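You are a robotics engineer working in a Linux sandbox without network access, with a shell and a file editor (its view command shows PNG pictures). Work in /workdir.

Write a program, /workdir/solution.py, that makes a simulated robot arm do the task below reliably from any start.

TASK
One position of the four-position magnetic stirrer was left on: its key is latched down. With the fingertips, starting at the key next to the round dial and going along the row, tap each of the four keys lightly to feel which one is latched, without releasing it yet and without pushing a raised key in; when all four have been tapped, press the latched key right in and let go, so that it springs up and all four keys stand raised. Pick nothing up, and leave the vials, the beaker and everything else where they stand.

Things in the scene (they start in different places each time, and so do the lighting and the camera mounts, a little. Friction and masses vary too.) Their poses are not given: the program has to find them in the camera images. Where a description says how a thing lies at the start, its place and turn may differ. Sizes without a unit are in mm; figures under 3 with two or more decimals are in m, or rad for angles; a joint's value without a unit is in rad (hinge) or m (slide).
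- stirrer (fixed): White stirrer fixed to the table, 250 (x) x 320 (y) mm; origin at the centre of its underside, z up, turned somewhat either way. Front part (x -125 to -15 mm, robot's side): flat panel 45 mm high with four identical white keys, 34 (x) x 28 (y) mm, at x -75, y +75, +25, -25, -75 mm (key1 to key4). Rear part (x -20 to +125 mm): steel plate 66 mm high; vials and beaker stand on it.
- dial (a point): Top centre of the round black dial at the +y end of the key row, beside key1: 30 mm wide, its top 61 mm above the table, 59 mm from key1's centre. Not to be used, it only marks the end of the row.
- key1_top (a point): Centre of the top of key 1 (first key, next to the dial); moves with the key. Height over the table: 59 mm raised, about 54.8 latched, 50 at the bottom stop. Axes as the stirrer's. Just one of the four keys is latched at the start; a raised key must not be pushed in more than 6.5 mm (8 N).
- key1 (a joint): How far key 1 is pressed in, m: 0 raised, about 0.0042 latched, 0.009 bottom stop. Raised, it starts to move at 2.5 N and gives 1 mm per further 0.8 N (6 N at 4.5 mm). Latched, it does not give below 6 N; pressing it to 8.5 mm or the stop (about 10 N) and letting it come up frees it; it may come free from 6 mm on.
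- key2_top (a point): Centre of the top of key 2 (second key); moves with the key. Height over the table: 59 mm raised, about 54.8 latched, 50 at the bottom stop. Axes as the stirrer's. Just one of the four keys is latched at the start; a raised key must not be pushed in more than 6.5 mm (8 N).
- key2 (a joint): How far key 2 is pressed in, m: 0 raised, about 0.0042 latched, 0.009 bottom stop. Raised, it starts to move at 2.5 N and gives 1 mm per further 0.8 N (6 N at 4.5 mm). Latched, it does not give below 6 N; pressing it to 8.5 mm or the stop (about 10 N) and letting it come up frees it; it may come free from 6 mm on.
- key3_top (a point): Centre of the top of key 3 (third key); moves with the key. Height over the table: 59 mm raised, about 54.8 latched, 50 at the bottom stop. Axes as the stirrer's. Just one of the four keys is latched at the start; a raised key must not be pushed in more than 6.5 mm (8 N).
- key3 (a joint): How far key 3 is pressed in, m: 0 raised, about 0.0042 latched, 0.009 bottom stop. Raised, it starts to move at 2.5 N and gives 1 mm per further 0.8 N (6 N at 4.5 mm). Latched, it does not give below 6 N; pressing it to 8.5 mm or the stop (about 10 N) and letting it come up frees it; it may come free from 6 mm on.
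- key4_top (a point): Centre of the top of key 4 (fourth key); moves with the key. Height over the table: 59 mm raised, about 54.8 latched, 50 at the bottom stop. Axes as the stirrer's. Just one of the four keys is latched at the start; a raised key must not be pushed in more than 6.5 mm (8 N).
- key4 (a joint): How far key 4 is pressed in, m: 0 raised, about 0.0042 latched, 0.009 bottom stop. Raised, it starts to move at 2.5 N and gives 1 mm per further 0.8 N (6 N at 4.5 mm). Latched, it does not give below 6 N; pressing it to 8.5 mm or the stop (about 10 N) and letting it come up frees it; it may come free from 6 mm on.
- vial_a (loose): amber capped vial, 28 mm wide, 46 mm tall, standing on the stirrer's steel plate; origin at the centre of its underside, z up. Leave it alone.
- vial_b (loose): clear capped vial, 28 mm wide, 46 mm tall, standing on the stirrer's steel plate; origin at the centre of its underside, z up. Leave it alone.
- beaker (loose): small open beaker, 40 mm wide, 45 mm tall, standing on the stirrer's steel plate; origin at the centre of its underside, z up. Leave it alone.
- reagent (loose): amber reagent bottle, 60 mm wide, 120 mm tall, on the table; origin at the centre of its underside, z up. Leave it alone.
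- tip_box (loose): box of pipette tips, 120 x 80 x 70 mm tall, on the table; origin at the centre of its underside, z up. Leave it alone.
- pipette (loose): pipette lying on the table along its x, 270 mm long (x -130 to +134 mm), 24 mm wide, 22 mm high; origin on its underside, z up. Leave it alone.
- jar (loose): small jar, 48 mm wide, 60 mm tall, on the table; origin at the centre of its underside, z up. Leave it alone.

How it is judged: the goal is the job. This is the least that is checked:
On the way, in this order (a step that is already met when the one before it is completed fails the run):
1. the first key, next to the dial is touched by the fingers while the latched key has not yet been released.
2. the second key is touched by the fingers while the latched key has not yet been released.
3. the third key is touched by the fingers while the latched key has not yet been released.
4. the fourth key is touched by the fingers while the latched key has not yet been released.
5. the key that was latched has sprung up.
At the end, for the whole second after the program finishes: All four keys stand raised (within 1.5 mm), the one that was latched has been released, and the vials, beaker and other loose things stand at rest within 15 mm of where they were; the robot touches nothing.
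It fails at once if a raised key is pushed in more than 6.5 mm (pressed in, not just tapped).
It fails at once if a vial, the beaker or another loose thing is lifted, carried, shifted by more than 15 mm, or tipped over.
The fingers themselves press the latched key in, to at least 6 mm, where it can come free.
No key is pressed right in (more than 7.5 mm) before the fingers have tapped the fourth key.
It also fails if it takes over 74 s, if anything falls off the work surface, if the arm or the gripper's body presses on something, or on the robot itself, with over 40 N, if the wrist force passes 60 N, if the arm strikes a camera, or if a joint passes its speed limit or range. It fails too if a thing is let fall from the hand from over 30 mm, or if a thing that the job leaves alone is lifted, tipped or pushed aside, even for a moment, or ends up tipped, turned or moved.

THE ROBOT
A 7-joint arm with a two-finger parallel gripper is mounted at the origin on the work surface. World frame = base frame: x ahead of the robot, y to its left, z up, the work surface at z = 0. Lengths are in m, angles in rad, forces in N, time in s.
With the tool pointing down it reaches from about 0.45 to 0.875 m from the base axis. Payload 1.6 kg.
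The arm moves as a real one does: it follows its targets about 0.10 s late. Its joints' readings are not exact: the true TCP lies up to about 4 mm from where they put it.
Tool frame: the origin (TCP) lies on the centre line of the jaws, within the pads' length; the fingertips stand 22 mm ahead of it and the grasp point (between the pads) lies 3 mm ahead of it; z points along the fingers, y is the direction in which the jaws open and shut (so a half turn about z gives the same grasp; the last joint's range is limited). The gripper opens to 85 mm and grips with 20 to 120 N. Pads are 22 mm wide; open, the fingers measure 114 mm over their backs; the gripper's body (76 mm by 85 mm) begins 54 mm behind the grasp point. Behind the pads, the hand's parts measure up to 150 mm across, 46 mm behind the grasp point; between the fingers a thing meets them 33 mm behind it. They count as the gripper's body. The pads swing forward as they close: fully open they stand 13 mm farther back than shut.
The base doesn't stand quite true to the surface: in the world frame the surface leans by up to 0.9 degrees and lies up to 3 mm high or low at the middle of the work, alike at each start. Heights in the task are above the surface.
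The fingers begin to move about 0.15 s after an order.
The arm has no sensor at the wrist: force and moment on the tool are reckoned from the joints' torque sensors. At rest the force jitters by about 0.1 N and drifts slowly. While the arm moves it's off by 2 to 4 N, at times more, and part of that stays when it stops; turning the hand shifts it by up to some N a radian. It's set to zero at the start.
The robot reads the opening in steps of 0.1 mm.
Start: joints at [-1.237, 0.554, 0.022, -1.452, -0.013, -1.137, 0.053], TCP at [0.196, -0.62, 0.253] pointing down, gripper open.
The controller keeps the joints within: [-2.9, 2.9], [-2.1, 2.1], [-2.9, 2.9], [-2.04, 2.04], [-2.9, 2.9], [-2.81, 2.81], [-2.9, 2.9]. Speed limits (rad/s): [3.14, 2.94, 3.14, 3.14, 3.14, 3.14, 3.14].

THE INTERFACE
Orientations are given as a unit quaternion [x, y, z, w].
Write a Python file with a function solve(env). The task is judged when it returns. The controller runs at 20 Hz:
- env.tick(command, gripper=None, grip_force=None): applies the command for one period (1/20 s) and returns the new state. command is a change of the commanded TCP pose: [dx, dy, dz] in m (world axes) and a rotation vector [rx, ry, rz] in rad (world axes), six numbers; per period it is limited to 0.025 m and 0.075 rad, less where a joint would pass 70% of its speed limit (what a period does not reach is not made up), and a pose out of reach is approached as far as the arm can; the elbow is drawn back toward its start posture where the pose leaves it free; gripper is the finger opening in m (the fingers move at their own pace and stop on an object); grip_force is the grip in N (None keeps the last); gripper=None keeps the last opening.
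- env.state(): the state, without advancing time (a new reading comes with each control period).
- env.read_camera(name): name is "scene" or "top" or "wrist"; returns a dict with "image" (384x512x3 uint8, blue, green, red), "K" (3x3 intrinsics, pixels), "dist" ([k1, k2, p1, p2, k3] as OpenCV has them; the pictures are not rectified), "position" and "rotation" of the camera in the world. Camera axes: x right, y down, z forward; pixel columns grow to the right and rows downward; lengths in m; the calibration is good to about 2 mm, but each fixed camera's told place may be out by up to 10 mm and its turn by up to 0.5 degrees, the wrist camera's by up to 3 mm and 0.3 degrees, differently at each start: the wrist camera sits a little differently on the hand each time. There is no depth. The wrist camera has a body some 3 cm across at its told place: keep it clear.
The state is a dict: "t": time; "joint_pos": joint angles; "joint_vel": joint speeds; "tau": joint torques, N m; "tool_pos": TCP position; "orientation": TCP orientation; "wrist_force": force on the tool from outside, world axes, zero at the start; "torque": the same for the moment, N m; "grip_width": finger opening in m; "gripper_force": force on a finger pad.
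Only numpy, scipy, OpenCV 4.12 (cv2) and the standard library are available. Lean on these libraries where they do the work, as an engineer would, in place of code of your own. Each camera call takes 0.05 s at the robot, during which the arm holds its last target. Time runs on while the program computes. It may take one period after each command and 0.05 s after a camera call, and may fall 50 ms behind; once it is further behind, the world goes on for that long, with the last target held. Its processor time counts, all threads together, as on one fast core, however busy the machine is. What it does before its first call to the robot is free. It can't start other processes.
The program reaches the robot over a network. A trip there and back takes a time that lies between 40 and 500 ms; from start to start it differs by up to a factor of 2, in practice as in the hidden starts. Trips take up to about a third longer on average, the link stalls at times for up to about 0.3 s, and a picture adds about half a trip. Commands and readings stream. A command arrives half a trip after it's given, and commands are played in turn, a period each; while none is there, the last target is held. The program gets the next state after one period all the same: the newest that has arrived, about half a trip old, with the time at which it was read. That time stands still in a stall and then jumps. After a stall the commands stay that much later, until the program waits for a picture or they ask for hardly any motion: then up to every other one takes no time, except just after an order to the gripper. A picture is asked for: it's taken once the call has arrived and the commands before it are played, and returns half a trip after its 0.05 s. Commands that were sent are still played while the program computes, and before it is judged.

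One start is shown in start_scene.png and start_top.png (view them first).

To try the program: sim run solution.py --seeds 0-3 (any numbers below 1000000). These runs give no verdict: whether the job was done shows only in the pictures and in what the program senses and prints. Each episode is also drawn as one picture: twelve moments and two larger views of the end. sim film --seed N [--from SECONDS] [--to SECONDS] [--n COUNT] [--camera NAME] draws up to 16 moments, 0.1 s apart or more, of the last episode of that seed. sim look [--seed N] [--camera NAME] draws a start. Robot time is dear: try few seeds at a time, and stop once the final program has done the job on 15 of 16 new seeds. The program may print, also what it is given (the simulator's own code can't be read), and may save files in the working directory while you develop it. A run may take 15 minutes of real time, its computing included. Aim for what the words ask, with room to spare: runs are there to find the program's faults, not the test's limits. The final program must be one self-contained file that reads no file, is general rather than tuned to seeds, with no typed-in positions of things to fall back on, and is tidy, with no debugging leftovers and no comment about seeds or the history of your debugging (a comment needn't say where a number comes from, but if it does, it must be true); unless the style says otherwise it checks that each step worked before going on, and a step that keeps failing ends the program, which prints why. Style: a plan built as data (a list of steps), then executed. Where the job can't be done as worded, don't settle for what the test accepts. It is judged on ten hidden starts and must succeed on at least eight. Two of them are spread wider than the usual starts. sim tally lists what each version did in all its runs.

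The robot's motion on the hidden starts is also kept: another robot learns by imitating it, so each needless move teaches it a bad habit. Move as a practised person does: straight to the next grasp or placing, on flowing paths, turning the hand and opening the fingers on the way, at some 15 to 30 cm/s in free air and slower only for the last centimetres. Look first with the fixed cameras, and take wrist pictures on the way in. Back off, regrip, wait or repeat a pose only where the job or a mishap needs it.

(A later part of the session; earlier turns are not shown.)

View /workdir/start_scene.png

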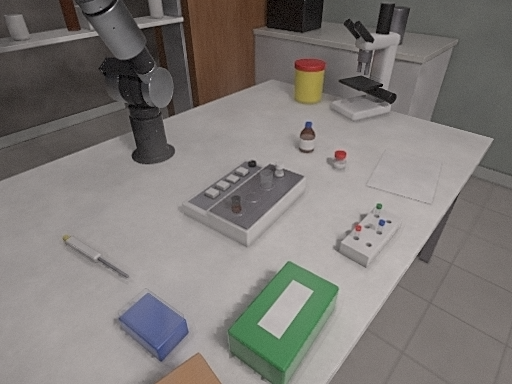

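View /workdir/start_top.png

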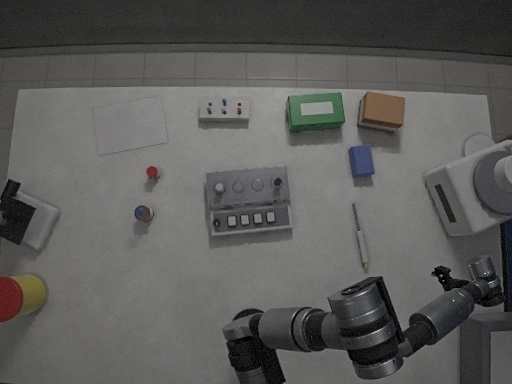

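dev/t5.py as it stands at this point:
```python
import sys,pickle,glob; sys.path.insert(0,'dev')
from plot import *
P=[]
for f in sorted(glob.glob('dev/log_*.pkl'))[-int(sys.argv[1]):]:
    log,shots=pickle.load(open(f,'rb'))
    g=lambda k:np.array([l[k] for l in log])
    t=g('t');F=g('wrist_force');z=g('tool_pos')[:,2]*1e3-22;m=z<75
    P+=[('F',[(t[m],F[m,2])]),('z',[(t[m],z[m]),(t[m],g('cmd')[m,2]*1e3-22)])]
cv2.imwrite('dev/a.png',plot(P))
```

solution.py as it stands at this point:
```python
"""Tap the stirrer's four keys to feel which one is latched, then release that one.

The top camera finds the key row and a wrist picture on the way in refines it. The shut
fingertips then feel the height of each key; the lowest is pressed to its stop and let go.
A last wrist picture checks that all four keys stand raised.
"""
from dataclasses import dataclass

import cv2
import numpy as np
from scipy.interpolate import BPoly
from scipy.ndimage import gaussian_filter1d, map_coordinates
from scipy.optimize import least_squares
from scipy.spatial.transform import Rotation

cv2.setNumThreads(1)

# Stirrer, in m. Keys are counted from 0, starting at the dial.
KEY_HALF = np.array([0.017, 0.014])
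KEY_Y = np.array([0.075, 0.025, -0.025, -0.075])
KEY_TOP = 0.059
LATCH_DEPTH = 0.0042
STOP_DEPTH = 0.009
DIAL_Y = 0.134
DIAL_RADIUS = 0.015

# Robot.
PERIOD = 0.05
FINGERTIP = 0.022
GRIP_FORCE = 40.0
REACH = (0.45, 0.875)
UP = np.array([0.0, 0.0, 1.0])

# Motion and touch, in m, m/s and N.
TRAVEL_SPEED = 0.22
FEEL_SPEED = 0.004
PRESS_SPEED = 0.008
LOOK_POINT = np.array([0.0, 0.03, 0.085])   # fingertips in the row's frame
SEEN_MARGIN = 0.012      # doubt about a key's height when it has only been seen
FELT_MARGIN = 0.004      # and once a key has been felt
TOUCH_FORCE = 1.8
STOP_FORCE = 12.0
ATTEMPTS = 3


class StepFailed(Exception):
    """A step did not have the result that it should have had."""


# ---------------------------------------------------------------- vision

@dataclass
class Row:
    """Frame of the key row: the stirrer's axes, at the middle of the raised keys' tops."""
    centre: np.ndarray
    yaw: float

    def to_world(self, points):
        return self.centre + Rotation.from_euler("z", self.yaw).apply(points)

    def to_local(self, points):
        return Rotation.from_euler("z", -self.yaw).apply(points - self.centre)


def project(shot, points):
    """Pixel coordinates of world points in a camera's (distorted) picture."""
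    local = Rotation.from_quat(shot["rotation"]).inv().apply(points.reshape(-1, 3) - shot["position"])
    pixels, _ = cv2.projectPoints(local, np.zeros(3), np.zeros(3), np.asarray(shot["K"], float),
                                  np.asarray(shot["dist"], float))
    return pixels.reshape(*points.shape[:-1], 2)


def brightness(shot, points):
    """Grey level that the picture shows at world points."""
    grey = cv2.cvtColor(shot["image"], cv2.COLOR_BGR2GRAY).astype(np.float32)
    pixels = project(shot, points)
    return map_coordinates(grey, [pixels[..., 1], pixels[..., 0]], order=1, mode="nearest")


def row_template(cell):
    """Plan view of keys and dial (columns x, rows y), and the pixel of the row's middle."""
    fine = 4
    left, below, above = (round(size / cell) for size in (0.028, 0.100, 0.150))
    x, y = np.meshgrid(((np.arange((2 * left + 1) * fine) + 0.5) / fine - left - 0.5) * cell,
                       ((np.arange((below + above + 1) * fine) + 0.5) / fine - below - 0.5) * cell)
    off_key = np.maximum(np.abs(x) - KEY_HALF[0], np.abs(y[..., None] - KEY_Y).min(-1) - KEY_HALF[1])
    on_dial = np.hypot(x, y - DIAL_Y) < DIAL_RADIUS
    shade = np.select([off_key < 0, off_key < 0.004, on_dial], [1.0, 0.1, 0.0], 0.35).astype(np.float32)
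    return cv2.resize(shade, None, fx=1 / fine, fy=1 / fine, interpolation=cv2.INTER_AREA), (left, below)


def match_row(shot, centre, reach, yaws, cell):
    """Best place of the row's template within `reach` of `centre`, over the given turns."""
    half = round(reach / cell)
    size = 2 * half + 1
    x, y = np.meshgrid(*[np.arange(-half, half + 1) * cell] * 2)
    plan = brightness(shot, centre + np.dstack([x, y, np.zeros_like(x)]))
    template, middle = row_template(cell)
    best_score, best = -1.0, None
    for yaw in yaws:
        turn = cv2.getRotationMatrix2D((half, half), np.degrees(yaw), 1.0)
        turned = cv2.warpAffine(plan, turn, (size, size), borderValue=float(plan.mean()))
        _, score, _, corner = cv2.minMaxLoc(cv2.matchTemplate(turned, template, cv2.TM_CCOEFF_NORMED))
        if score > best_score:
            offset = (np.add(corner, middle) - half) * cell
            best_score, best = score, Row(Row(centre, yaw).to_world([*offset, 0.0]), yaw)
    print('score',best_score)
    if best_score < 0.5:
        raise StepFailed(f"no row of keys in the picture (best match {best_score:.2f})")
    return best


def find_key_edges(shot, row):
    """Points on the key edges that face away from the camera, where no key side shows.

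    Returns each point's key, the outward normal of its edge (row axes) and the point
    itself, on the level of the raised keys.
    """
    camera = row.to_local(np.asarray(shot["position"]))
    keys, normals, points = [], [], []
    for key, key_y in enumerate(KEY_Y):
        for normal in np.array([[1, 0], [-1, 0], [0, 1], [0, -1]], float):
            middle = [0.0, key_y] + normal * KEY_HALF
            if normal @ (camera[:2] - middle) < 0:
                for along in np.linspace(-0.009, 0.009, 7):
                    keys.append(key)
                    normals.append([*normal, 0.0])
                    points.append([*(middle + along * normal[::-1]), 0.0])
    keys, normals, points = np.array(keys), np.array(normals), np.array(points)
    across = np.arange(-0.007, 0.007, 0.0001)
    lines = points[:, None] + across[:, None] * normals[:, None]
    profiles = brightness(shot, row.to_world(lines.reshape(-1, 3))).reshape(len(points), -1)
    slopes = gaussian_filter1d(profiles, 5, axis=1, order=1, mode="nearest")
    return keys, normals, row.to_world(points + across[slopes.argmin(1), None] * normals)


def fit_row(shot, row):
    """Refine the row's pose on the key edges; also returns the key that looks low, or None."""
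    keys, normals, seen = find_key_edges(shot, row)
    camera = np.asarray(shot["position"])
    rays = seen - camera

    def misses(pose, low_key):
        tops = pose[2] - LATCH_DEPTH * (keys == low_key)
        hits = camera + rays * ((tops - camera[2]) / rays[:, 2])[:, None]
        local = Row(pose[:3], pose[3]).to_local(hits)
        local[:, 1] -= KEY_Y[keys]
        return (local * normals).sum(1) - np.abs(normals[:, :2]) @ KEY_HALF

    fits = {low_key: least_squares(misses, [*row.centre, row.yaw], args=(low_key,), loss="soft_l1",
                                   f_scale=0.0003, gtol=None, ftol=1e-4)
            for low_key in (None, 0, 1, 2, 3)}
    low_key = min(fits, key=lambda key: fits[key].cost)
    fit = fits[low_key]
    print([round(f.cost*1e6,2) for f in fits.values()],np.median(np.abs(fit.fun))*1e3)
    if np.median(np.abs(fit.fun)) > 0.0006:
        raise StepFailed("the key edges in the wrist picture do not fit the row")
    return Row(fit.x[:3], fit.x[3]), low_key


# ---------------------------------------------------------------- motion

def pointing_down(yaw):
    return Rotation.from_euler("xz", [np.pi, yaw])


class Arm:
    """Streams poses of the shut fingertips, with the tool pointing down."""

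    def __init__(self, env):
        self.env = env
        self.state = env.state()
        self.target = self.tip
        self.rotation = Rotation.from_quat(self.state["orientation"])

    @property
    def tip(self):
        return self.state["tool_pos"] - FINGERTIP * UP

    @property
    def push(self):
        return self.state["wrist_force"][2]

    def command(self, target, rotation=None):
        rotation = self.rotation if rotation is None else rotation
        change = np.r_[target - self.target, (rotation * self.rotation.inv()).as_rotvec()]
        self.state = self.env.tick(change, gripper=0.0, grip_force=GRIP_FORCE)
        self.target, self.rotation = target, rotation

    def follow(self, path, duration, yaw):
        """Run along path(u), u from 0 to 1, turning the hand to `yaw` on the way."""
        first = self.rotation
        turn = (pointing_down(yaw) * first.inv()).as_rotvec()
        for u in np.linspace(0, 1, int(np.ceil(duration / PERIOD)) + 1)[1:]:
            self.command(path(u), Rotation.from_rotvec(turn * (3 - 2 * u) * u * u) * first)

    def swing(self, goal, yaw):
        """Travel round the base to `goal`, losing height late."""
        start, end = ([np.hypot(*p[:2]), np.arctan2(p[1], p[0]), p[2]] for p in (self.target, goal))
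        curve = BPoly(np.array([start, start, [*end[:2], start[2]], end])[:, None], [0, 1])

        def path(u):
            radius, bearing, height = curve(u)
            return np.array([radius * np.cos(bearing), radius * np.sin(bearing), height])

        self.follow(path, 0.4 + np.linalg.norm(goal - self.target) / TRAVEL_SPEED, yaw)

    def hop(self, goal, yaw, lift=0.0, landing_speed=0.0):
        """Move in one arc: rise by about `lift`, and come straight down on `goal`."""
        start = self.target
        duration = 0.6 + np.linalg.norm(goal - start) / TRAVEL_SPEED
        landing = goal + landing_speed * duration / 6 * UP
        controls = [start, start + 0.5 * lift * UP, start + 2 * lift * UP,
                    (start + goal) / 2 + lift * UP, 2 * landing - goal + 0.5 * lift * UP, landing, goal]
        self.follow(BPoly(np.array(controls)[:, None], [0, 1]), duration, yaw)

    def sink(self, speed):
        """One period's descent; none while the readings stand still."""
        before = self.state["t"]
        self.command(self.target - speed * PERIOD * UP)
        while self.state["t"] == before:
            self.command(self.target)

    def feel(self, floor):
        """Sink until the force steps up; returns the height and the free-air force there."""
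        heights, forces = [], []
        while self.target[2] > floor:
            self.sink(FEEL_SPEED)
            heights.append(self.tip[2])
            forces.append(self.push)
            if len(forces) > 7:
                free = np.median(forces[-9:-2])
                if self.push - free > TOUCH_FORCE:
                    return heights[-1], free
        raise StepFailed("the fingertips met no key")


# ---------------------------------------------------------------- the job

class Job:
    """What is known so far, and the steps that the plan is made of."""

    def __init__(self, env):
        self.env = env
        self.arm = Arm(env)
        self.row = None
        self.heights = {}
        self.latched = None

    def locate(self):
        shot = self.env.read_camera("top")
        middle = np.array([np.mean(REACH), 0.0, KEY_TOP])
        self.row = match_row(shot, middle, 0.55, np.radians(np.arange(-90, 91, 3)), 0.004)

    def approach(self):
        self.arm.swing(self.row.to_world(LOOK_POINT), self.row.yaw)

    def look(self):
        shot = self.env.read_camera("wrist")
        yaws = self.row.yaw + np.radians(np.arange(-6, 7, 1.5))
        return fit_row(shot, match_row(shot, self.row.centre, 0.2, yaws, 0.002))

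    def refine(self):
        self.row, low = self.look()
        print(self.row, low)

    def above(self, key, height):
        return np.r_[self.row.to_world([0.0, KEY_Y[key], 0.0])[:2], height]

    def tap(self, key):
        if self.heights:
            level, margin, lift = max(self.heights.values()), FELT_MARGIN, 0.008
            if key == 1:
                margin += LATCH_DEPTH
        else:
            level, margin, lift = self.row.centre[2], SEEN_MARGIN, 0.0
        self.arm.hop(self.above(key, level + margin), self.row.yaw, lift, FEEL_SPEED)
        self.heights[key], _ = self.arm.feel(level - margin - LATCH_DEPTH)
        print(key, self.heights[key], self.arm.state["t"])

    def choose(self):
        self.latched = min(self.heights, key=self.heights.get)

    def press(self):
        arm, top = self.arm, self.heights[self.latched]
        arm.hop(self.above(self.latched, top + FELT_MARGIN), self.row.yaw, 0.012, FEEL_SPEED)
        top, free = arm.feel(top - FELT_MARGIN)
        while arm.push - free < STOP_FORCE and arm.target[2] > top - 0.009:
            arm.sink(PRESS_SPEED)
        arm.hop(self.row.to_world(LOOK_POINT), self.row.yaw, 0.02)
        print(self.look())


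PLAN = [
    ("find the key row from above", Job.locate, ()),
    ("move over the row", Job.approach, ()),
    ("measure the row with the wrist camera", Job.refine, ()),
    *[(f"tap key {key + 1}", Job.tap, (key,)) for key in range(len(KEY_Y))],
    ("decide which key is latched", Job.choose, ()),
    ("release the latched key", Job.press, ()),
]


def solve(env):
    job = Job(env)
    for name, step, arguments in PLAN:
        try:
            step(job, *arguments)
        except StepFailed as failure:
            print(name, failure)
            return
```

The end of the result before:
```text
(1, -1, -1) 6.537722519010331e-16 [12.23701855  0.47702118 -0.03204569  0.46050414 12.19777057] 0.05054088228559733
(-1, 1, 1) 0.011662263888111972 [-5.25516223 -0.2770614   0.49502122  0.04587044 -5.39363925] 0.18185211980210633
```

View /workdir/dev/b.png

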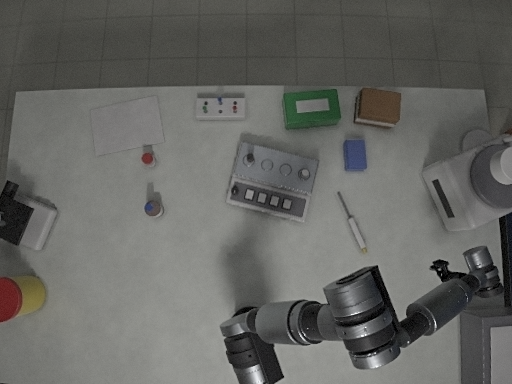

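```bash
cd /workdir; cat > dev/t7.py <<'E'
import pickle,glob,numpy as np
from scipy.spatial.transform import Rotation as R
from scipy.optimize import least_squares
L=[l for f in glob.glob('dev/log_*.pkl')+glob.glob('dev/e1_*.pkl') for l in pickle.load(open(f,'rb'))[0]][::3]
p=np.array([l['tool_pos'] for l in L]);q=np.array([l['joint_pos'] for l in L])
def des(q):
    Rs=[R.identity(len(q))];ax='zyzyzyz';s=[1,1,1,-1,1,-1,1]
    for i in range(7): Rs.append(Rs[-1]*R.from_euler(ax[i],s[i]*q[:,i:i+1]))
    return np.concatenate([r.as_matrix() for r in Rs],-1),Rs[-1]
A=des(q)[0].reshape(-1,24)
c=np.linalg.lstsq(A,p.ravel(),rcond=1e-9)[0];print(np.round(c.reshape(-1,3),3),np.abs(A@c-p.ravel()).max())
for lean in (0,3,6,9):
  for z in (.07,.165):
    def f(x):
        qq=np.array([[0,x[0],0,-2.04,0,x[1],0]]);a,r=des(qq);return [(a[0]@c)[2]-z,r.apply([0,0,1])[0][0]+np.sin(np.radians(lean))]
    x=least_squares(f,[.5,-.6]).x;pp=des(np.array([[0,x[0],0,-2.04,0,x[1],0]]))[0][0]@c;print(lean,z,x,pp,np.hypot(*pp[:2]))
E
python3 dev/t7.py
```

```text
[[ 0.    -0.     0.14 ]
 [ 0.     0.041  0.14 ]
 [-0.     0.041  0.256]
 [ 0.    -0.032  0.256]
 [ 0.    -0.032  0.209]
 [-0.    -0.023  0.209]
 [ 0.    -0.023  0.143]
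 [ 0.    -0.     0.143]] 7.771561172376096e-16
0 0.07 [ 0.56070863 -0.54088403] [ 0.48688021 -0.02762     0.07      ] 0.48766300244736377
0 0.165 [ 0.36118977 -0.74040288] [ 0.46224965 -0.02762     0.165     ] 0.46307407960527897
3 0.07 [ 0.56151511 -0.59243743] [ 0.47194515 -0.02762     0.06999999] 0.4727526743955815
3 0.165 [ 0.36203914 -0.79191339] [ 0.44739851 -0.02762     0.165     ] 0.4482502570493634
6 0.07 [ 0.56393169 -0.64238072] [ 0.45717061 -0.02762     0.07      ] 0.45800418347096283
6 0.165 [ 0.36458331 -0.8417291 ] [ 0.43287518 -0.02762     0.165     ] 0.4337554454721346
9 0.07 [ 0.56795005 -0.69072224] [ 0.44259129 -0.02762     0.07      ] 0.44345226854460296
9 0.165 [ 0.36881064 -0.88986165] [ 0.41871271 -0.02762     0.165     ] 0.41962268420764604
```

```bash
cd /workdir; cat > dev/t8.py <<'E'
import pickle,glob,numpy as np
for f in sorted(glob.glob('dev/log_*.pkl')):
    log=pickle.load(open(f,'rb'))[0]
    for l in log[60::28]: print(round(l['t'],1),np.round(l['joint_pos'],2),np.round(np.hypot(*l['tool_pos'][:2]),3),np.round((l['tool_pos']-l['cmd'])*1e3,1))
    print()
E
python3 dev/t8.py
```

```text
3.3 [-0.18  0.39  0.17 -1.79 -0.08 -0.97  0.68] 0.555 [  5.4 -55.    8. ]
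5.1 [ 0.21  0.43  0.13 -1.92 -0.08 -0.8   0.86] 0.524 [-3.7 -7.  11.5]
6.5 [ 0.33  0.61  0.06 -1.86 -0.06 -0.67  0.86] 0.559 [ 0.2 -0.6  1.9]
7.9 [ 0.36  0.63  0.02 -1.85 -0.02 -0.66  0.82] 0.559 [ 0.1 -0.5  1.7]
9.3 [ 0.32  0.58 -0.02 -1.93  0.02 -0.63  0.73] 0.526 [-0.  -1.1  1.7]
10.7 [ 0.34  0.59 -0.04 -1.93  0.04 -0.62  0.71] 0.526 [ 0.1 -0.5  1.7]
12.1 [ 0.3   0.56 -0.07 -1.98  0.06 -0.6   0.62] 0.501 [3.7 7.1 4.1]
13.5 [ 0.29  0.57 -0.08 -2.    0.08 -0.58  0.59] 0.496 [ 0.1 -0.5  1.7]
14.9 [ 0.3   0.56 -0.2  -2.03  0.2  -0.57  0.4 ] 0.469 [ 0.1 -0.3  1.9]
16.3 [ 0.31  0.57 -0.21 -2.03  0.21 -0.56  0.38] 0.469 [ 0.1 -0.5  1.7]
17.7 [ 0.32  0.56 -0.22 -2.02  0.21 -0.58  0.38] 0.469 [ 0.2 -0.4  6.3]
19.1 [ 0.32  0.59 -0.23 -2.03  0.24 -0.55  0.36] 0.469 [ 0.1 -0.5  1.7]
20.5 [ 0.34  0.57 -0.25 -2.01  0.24 -0.58  0.37] 0.47 [-10.4 -20.6 -26.6]

3.3 [-0.26  0.44  0.12 -1.76 -0.07 -0.94  0.72] 0.568 [ -1.  -30.5  14.3]
4.9 [-0.06  0.61  0.06 -1.82 -0.06 -0.72  0.82] 0.573 [-3.  -4.1  8.8]
6.3 [-0.02  0.64  0.02 -1.81 -0.02 -0.69  0.8 ] 0.575 [ 0.1 -0.5  1.7]
7.7 [-0.    0.65 -0.   -1.8   0.   -0.68  0.78] 0.576 [ 3.3  2.7 -6.7]
9.1 [-0.05  0.61 -0.03 -1.88  0.03 -0.65  0.69] 0.543 [-0.1 -0.6  1.6]
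10.5 [-0.04  0.62 -0.04 -1.88  0.04 -0.64  0.68] 0.543 [ 0.1 -0.5  1.7]
11.9 [-0.04  0.63 -0.05 -1.88  0.04 -0.63  0.67] 0.544 [ 0.3 -0.5  1.8]
13.3 [-0.1   0.58 -0.06 -1.95  0.06 -0.61  0.58] 0.515 [ 0.2 -1.   1.9]
14.7 [-0.09  0.59 -0.07 -1.95  0.06 -0.6   0.58] 0.514 [ 7.8  7.9 -7.4]
16.1 [-0.15  0.56 -0.1  -2.01  0.1  -0.58  0.46] 0.489 [ 0.  -0.8  1.7]
17.5 [-0.13  0.56 -0.1  -1.99  0.1  -0.6   0.48] 0.492 [-29.4 -29.7  -1.6]
18.9 [-0.    0.63 -0.09 -1.87  0.09 -0.64  0.63] 0.544 [0.6 0.  2.2]
20.3 [-0.01  0.64 -0.09 -1.87  0.09 -0.63  0.63] 0.544 [ 0.2 -0.5  3.8]
```

```bash
cd /workdir; python3 - <<'E'
s=open('solution.py').read()
head=s[:s.index('# Robot.')].replace('from dataclasses import dataclass\n','from dataclasses import dataclass\nfrom typing import Callable, NamedTuple\n')
vis=s[s.index('class StepFailed'):s.index('# ---------------------------------------------------------------- motion')]
vis=''.join(l for l in vis.splitlines(True) if 'print(' not in l).rstrip()+'\n\n\n'
vis=vis.replace('''def brightness(''','''def brightness(''')
const='''# Robot, in m, s, N and rad.
PERIOD = 0.05
FINGERTIP = 0.022
GRIP_FORCE = 40.0
REACH = (0.45, 0.875)
UPRIGHT_RADIUS = 0.48     # nearer the base the hand leans, to spare the elbow's range
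LEAN_PER_METRE = 3.5
MAX_LEAN = 0.2
UP = np.array([0.0, 0.0, 1.0])

# Motion and touch, in m, m/s and N.
LOOK_POINT = np.array([0.0, 0.03, 0.085])   # fingertips in the row's frame
TRAVEL_SPEED = 0.22
FEEL_SPEED = 0.007
GENTLE_SPEED = 0.004      # onto a key that may be latched, and onto the bottom stop
HOP_LIFT = 0.008
SEEN_MARGIN = 0.012       # doubt about the keys' height when they have only been seen
FELT_MARGIN = 0.0035      # and once one of them has been felt
MAX_LEAD = 0.003          # how far a descent's target may run ahead of the readings
SINK_PERIODS = 200
TOUCH_FORCE = 2.4
STOP_FORCE = 12.0
PRESS_TRAVEL = 0.0045     # from the latched height to just short of the stop
ATTEMPTS = 3


'''
rest='''# ---------------------------------------------------------------- motion

def hand_rotation(row):
    """Tool down and square to the keys, leaning toward the base if the row is close to it."""
    nearest = min(np.hypot(*row.key(key)[:2]) for key in KEYS)
    lean = np.clip((UPRIGHT_RADIUS - nearest) * LEAN_PER_METRE, 0.0, MAX_LEAN)
    axis = np.cross(UP, row.centre)
    return Rotation.from_rotvec(lean * axis / np.linalg.norm(axis)) * Rotation.from_euler("xz", [np.pi, row.yaw])


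class Arm:
    """Streams target poses for the tips of the shut fingers."""

    def __init__(self, env):
        self.env = env
        self.state = env.state()
        self.fresh = True
        self.target = self.tip
        self.rotation = Rotation.from_quat(self.state["orientation"])

    @property
    def tip(self):
        return self.state["tool_pos"] + Rotation.from_quat(self.state["orientation"]).apply(FINGERTIP * UP)

    @property
    def push(self):
        return self.state["wrist_force"][2]

    def command(self, target, rotation):
        shift = target - self.target - rotation.apply(FINGERTIP * UP) + self.rotation.apply(FINGERTIP * UP)
        turn = (rotation * self.rotation.inv()).as_rotvec()
        state = self.env.tick(np.r_[shift, turn], gripper=0.0, grip_force=GRIP_FORCE)
        self.fresh = state["t"] > self.state["t"]
        self.state, self.target, self.rotation = state, target, rotation

    def follow(self, path, duration, rotation):
        """Run along path(u), u from 0 to 1, turning the hand to `rotation` on the way."""
        turning = Slerp([0, 1], Rotation.concatenate([self.rotation, rotation]))
        for u in np.linspace(0, 1, int(np.ceil(duration / PERIOD)) + 1)[1:]:
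            self.command(path(u), turning((3 - 2 * u) * u * u))

    def swing(self, goal, rotation):
        """Travel round the base to `goal`, losing height late."""
        start, end = ([np.hypot(*p[:2]), np.arctan2(p[1], p[0]), p[2]] for p in (self.target, goal))
        curve = bezier([start, start, [*end[:2], (start[2] + end[2]) / 2], end])

        def path(u):
            radius, bearing, height = curve(u)
            return np.array([radius * np.cos(bearing), radius * np.sin(bearing), height])

        self.follow(path, 0.4 + np.linalg.norm(goal - self.target) / TRAVEL_SPEED, rotation)

    def hop(self, goal, rotation, lift, landing_speed=0.0):
        """One arc to `goal`: straight up at first, about `lift` high, and straight down at the end."""
        start, rise = self.target, lift * UP
        duration = 0.5 + np.linalg.norm(goal - start) / TRAVEL_SPEED
        landing = landing_speed * duration / 6 * UP
        self.follow(bezier([start, start + rise / 2, start + 2 * rise, (start + goal) / 2 + rise,
                            goal + 2 * landing + rise / 2, goal + landing, goal]), duration, rotation)

    def sink(self, speed):
        """One period's descent, held back while the readings are stalled or far behind."""
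        free = self.fresh and self.tip[2] - self.target[2] < MAX_LEAD
        self.command(self.target - free * speed * PERIOD * UP, self.rotation)

    def feel(self, floor, speed):
        """Sink until the force steps up; returns the height of that step and the force before it.

        The force reading wanders as the arm moves, so it is compared with its own recent past.
        """
        heights, forces = [], []
        for _ in range(SINK_PERIODS):
            self.sink(speed)
            if self.tip[2] < floor:
                break
            if not self.fresh or np.linalg.norm(self.tip - self.target) > 1.5 * MAX_LEAD:
                continue
            heights.append(self.tip[2])
            forces.append(self.push)
            if len(forces) < 5:
                continue
            unloaded = np.median(forces[-18:-2])
            if self.push - unloaded > TOUCH_FORCE:
                last_free = np.flatnonzero(np.array(forces) - unloaded < TOUCH_FORCE / 2)[-1]
                return np.mean(heights[last_free:last_free + 2]), unloaded
        raise StepFailed("the fingertips met no key")

    def push_home(self, depth, unloaded):
        """Sink on until the fingertips are down at `depth` or stand on a hard stop."""
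        for _ in range(SINK_PERIODS):
            if self.tip[2] < depth or self.push - unloaded > STOP_FORCE:
                return
            self.sink(FEEL_SPEED if self.target[2] > depth else GENTLE_SPEED)
        raise StepFailed("the key did not go down")


def bezier(controls):
    return BPoly(np.array(controls)[:, None], [0, 1])


# ---------------------------------------------------------------- the job

class Job:
    """What is known so far, and the actions that the plan is made of."""

    def __init__(self, env):
        self.env = env
        self.arm = Arm(env)
        self.row = None
        self.looks_low = None
        self.heights = {}
        self.latched = None

    def locate(self):
        shot = self.env.read_camera("top")
        middle = np.array([np.mean(REACH), 0.0, KEY_TOP])
        self.row = match_row(shot, middle, 0.55, np.radians(np.arange(-90, 91, 3)), 0.004)

    def approach(self):
        self.arm.swing(self.row.to_world(LOOK_POINT), hand_rotation(self.row))

    def look(self):
        shot = self.env.read_camera("wrist")
        yaws = self.row.yaw + np.radians(np.arange(-6, 7, 1.5))
        return fit_row(shot, match_row(shot, self.row.centre, 0.2, yaws, 0.002))

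    def measure(self):
        self.row, self.looks_low = self.look()
        self.heights = {}

    def touch(self, key, speed):
        """Come down on a key from above the raised level, and stop at first contact."""
        if self.heights:
            level, margin, lift = max(self.heights.values()), FELT_MARGIN, HOP_LIFT
        else:
            level, margin, lift = self.row.centre[2], SEEN_MARGIN, 0.0
        # If only one key has been felt, it may have been the latched one.
        start = level + margin + LATCH_DEPTH * (len(self.heights) == 1)
        place = self.row.key(key)[:2]
        if np.linalg.norm(place - self.arm.target[:2]) < KEY_HALF[1]:
            lift = 0.0
        self.arm.hop(np.r_[place, start], hand_rotation(self.row), lift, speed)
        return self.arm.feel(level - margin - LATCH_DEPTH, speed)

    def tap(self, key):
        self.heights[key], _ = self.touch(key, GENTLE_SPEED if key == self.looks_low else FEEL_SPEED)

    def choose(self):
        """The latched key is the one that lies a latch's depth below the line of the others."""
        felt = np.array([self.heights[key] for key in KEYS])
        misfits = []
        for raised in felt + LATCH_DEPTH * np.eye(len(KEYS)):
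            misfits.append(np.abs(raised - np.polyval(np.polyfit(KEY_Y, raised, 1), KEY_Y)).max())
        report = f"key tops felt at {np.round(felt * 1000, 1)} mm"
        if min(misfits) > LATCH_DEPTH / 5:
            raise StepFailed(f"{report}, which is not three raised and one latched")
        self.latched = int(np.argmin(misfits))
        print(f"{report}: key {self.latched + 1} is latched")

    def press(self):
        top, unloaded = self.touch(self.latched, FEEL_SPEED)
        still_latched = top < self.heights[self.latched] + LATCH_DEPTH / 2
        if still_latched:
            self.arm.push_home(top - PRESS_TRAVEL, unloaded)

    def withdraw(self):
        """Rise clear of the keys, to where the wrist camera sees them all."""
        if self.row is not None and self.row.to_local(self.arm.target)[2] < LOOK_POINT[2] / 2:
            self.arm.hop(self.row.to_world(LOOK_POINT), self.arm.rotation, 2 * HOP_LIFT)

    def verify(self):
        _, low_key = self.look()
        if low_key is not None:
            raise StepFailed(f"key {low_key + 1} is still down")
        print("all four keys stand raised")


class Step(NamedTuple):
    name: str
    action: Callable
    retry_from: str
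    arguments: tuple = ()


PLAN = [
    Step("locate", Job.locate, retry_from="locate"),
    Step("approach", Job.approach, retry_from="approach"),
    Step("measure", Job.measure, retry_from="measure"),
    Step("tap key 1", Job.tap, retry_from="measure", arguments=(0,)),
    Step("tap key 2", Job.tap, retry_from="measure", arguments=(1,)),
    Step("tap key 3", Job.tap, retry_from="measure", arguments=(2,)),
    Step("tap key 4", Job.tap, retry_from="measure", arguments=(3,)),
    Step("choose", Job.choose, retry_from="measure"),
    Step("press", Job.press, retry_from="press"),
    Step("let go", Job.withdraw, retry_from="let go"),
    Step("verify", Job.verify, retry_from="press"),
]


def solve(env):
    job = Job(env)
    names = [step.name for step in PLAN]
    failures = Counter()
    index = 0
    while index < len(PLAN):
        step = PLAN[index]
        try:
            step.action(job, *step.arguments)
            index += 1
        except StepFailed as failure:
            print(f"step '{step.name}' failed: {failure}")
            job.withdraw()
            failures[step.retry_from] += 1
            if failures[step.retry_from] == ATTEMPTS:
                print(f"giving up after {ATTEMPTS} attempts")
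                return
            index = names.index(step.retry_from)
'''
s=head+const+vis+rest
s=s.replace('from dataclasses','from collections import Counter\nfrom dataclasses').replace('import Rotation\n','import Rotation, Slerp\n')
s=s.replace('KEY_HALF = ','KEYS = range(4)\nKEY_HALF = ',1).replace('STOP_DEPTH = 0.009\n','').replace('(None, 0, 1, 2, 3)','(None, *KEYS)')
s=s.replace('''apply(points - self.centre)
''','''apply(points - self.centre)

    def key(self, key):
        return self.to_world([0.0, KEY_Y[key], 0.0])
''')
open('solution.py','w').write(s)
E
cat >> dev/wrap.py <<'E'
_fit=fit_row
def fit_row(shot,row):
    r=_fit(shot,row); print('  seen',np.round(r[0].centre*1e3,1),round(np.degrees(r[0].yaw),1),'low',None if r[1] is None else r[1]+1); return r
E
cat > dev/t9.py <<'E'
import sys,pickle,glob,numpy as np
from scipy.spatial.transform import Rotation as R
for f in sorted(glob.glob('dev/log_*.pkl'))[-int(sys.argv[1]):]:
    log,shots=pickle.load(open(f,'rb'))
    g=lambda k:np.array([l[k] for l in log])
    t=g('t');F=g('wrist_force')[:,2];p=g('tool_pos')+R.from_quat(g('orientation')).apply([0,0,.022]);z=p[:,2]*1e3;c=g('cmd')[:,2]
    # each touch ends where the command turns upward
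    ends=[i for i in range(80,len(c)-2) if c[i+1]>c[i]+1e-6 and np.all(np.diff(c[i-8:i+1])<1e-9) and z[i]<70]
    out=[];worst=0
    for e in ends:
        k=e
        j=e-1
        base=np.median(F[e-14:e-4]) if e!=ends[-1] else np.median(F[e-28:e-18])
        while F[j]-base>1.2:j-=1
        out.append('%.1fmm/%.1fN'%((z[j]+z[j+1])/2-z[e:e+12].min(),F[e:e+12].max()-base))
        for i in range(j-5,j): worst=max(worst,F[i]-np.median(F[i-12:i-1]))
    print(' '.join(out),'noise %.1f'%worst,'q4 %.2f'%g('joint_pos')[:,3].min(),'r %.3f'%np.hypot(p[:,0],p[:,1]).min(),'maxgap %.2f'%np.sort(np.diff(t))[-2])
E
cat solution.py dev/wrap.py > dev/run.py; sim run dev/run.py --seeds 116,126,104; python3 dev/t5.py 3; python3 dev/t9.py 3
```

View /workdir/dev/a.png

```text
seed 116: ran (20.12 s, 0.11 s of it while the program computed)
  peaks (forces smoothed over 0.04 s; joint_speed as a share of its limit): {'wrist_N': 14.31, 'joint_speed': 0.15}
  printed:
      seen [431.8 -31.5  51.8] 5.9 low 3
    key tops felt at [57.6 57.7 53.1 57.3] mm: key 3 is latched
      seen [431.8 -31.5  52.1] 5.8 low None
    all four keys stand raised
seed 126: ran (21.27 s, 0.11 s of it while the program computed)
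  peaks (forces smoothed over 0.04 s; joint_speed as a share of its limit): {'wrist_N': 10.97, 'joint_speed': 0.18}
  printed:
      seen [411.3 147.9  53.5] 35.0 low 2
    key tops felt at [57.6 53.5 58.1 57.9] mm: key 2 is latched
      seen [411.3 147.8  53.7] 34.9 low None
    all four keys stand raised
seed 104: ran (21.99 s, 0.1 s of it while the program computed)
  peaks (forces smoothed over 0.04 s; joint_speed as a share of its limit): {'wrist_N': 14.42, 'joint_speed': 0.15}
  printed:
      seen [583.6 167.1  54.9] -16.0 low 1
    key tops felt at [52.8 57.  56.9 56.9] mm: key 1 is latched
      seen [583.7 167.1  54.9] -15.9 low None
    all four keys stand raised
seed 104 drawn, picture: /workdir/pics/film_9_104.png
seed 116 drawn, picture: /workdir/pics/film_9_116.png
seed 126 drawn, picture: /workdir/pics/film_9_126.png
3 run
2.7mm/3.7N 1.6mm/3.0N 0.6mm/6.0N 1.3mm/3.5N 5.0mm/15.2N noise 0.8 q4 -2.03 r 0.421 maxgap 0.25
0.2mm/6.2N 1.3mm/3.2N 2.1mm/4.0N 1.3mm/4.1N 4.9mm/13.4N noise 0.5 q4 -1.81 r 0.571 maxgap 0.07
2.1mm/3.6N 0.7mm/6.2N 1.5mm/3.2N 1.1mm/3.7N 5.1mm/11.6N noise 0.5 q4 -2.03 r 0.423 maxgap 0.26
```

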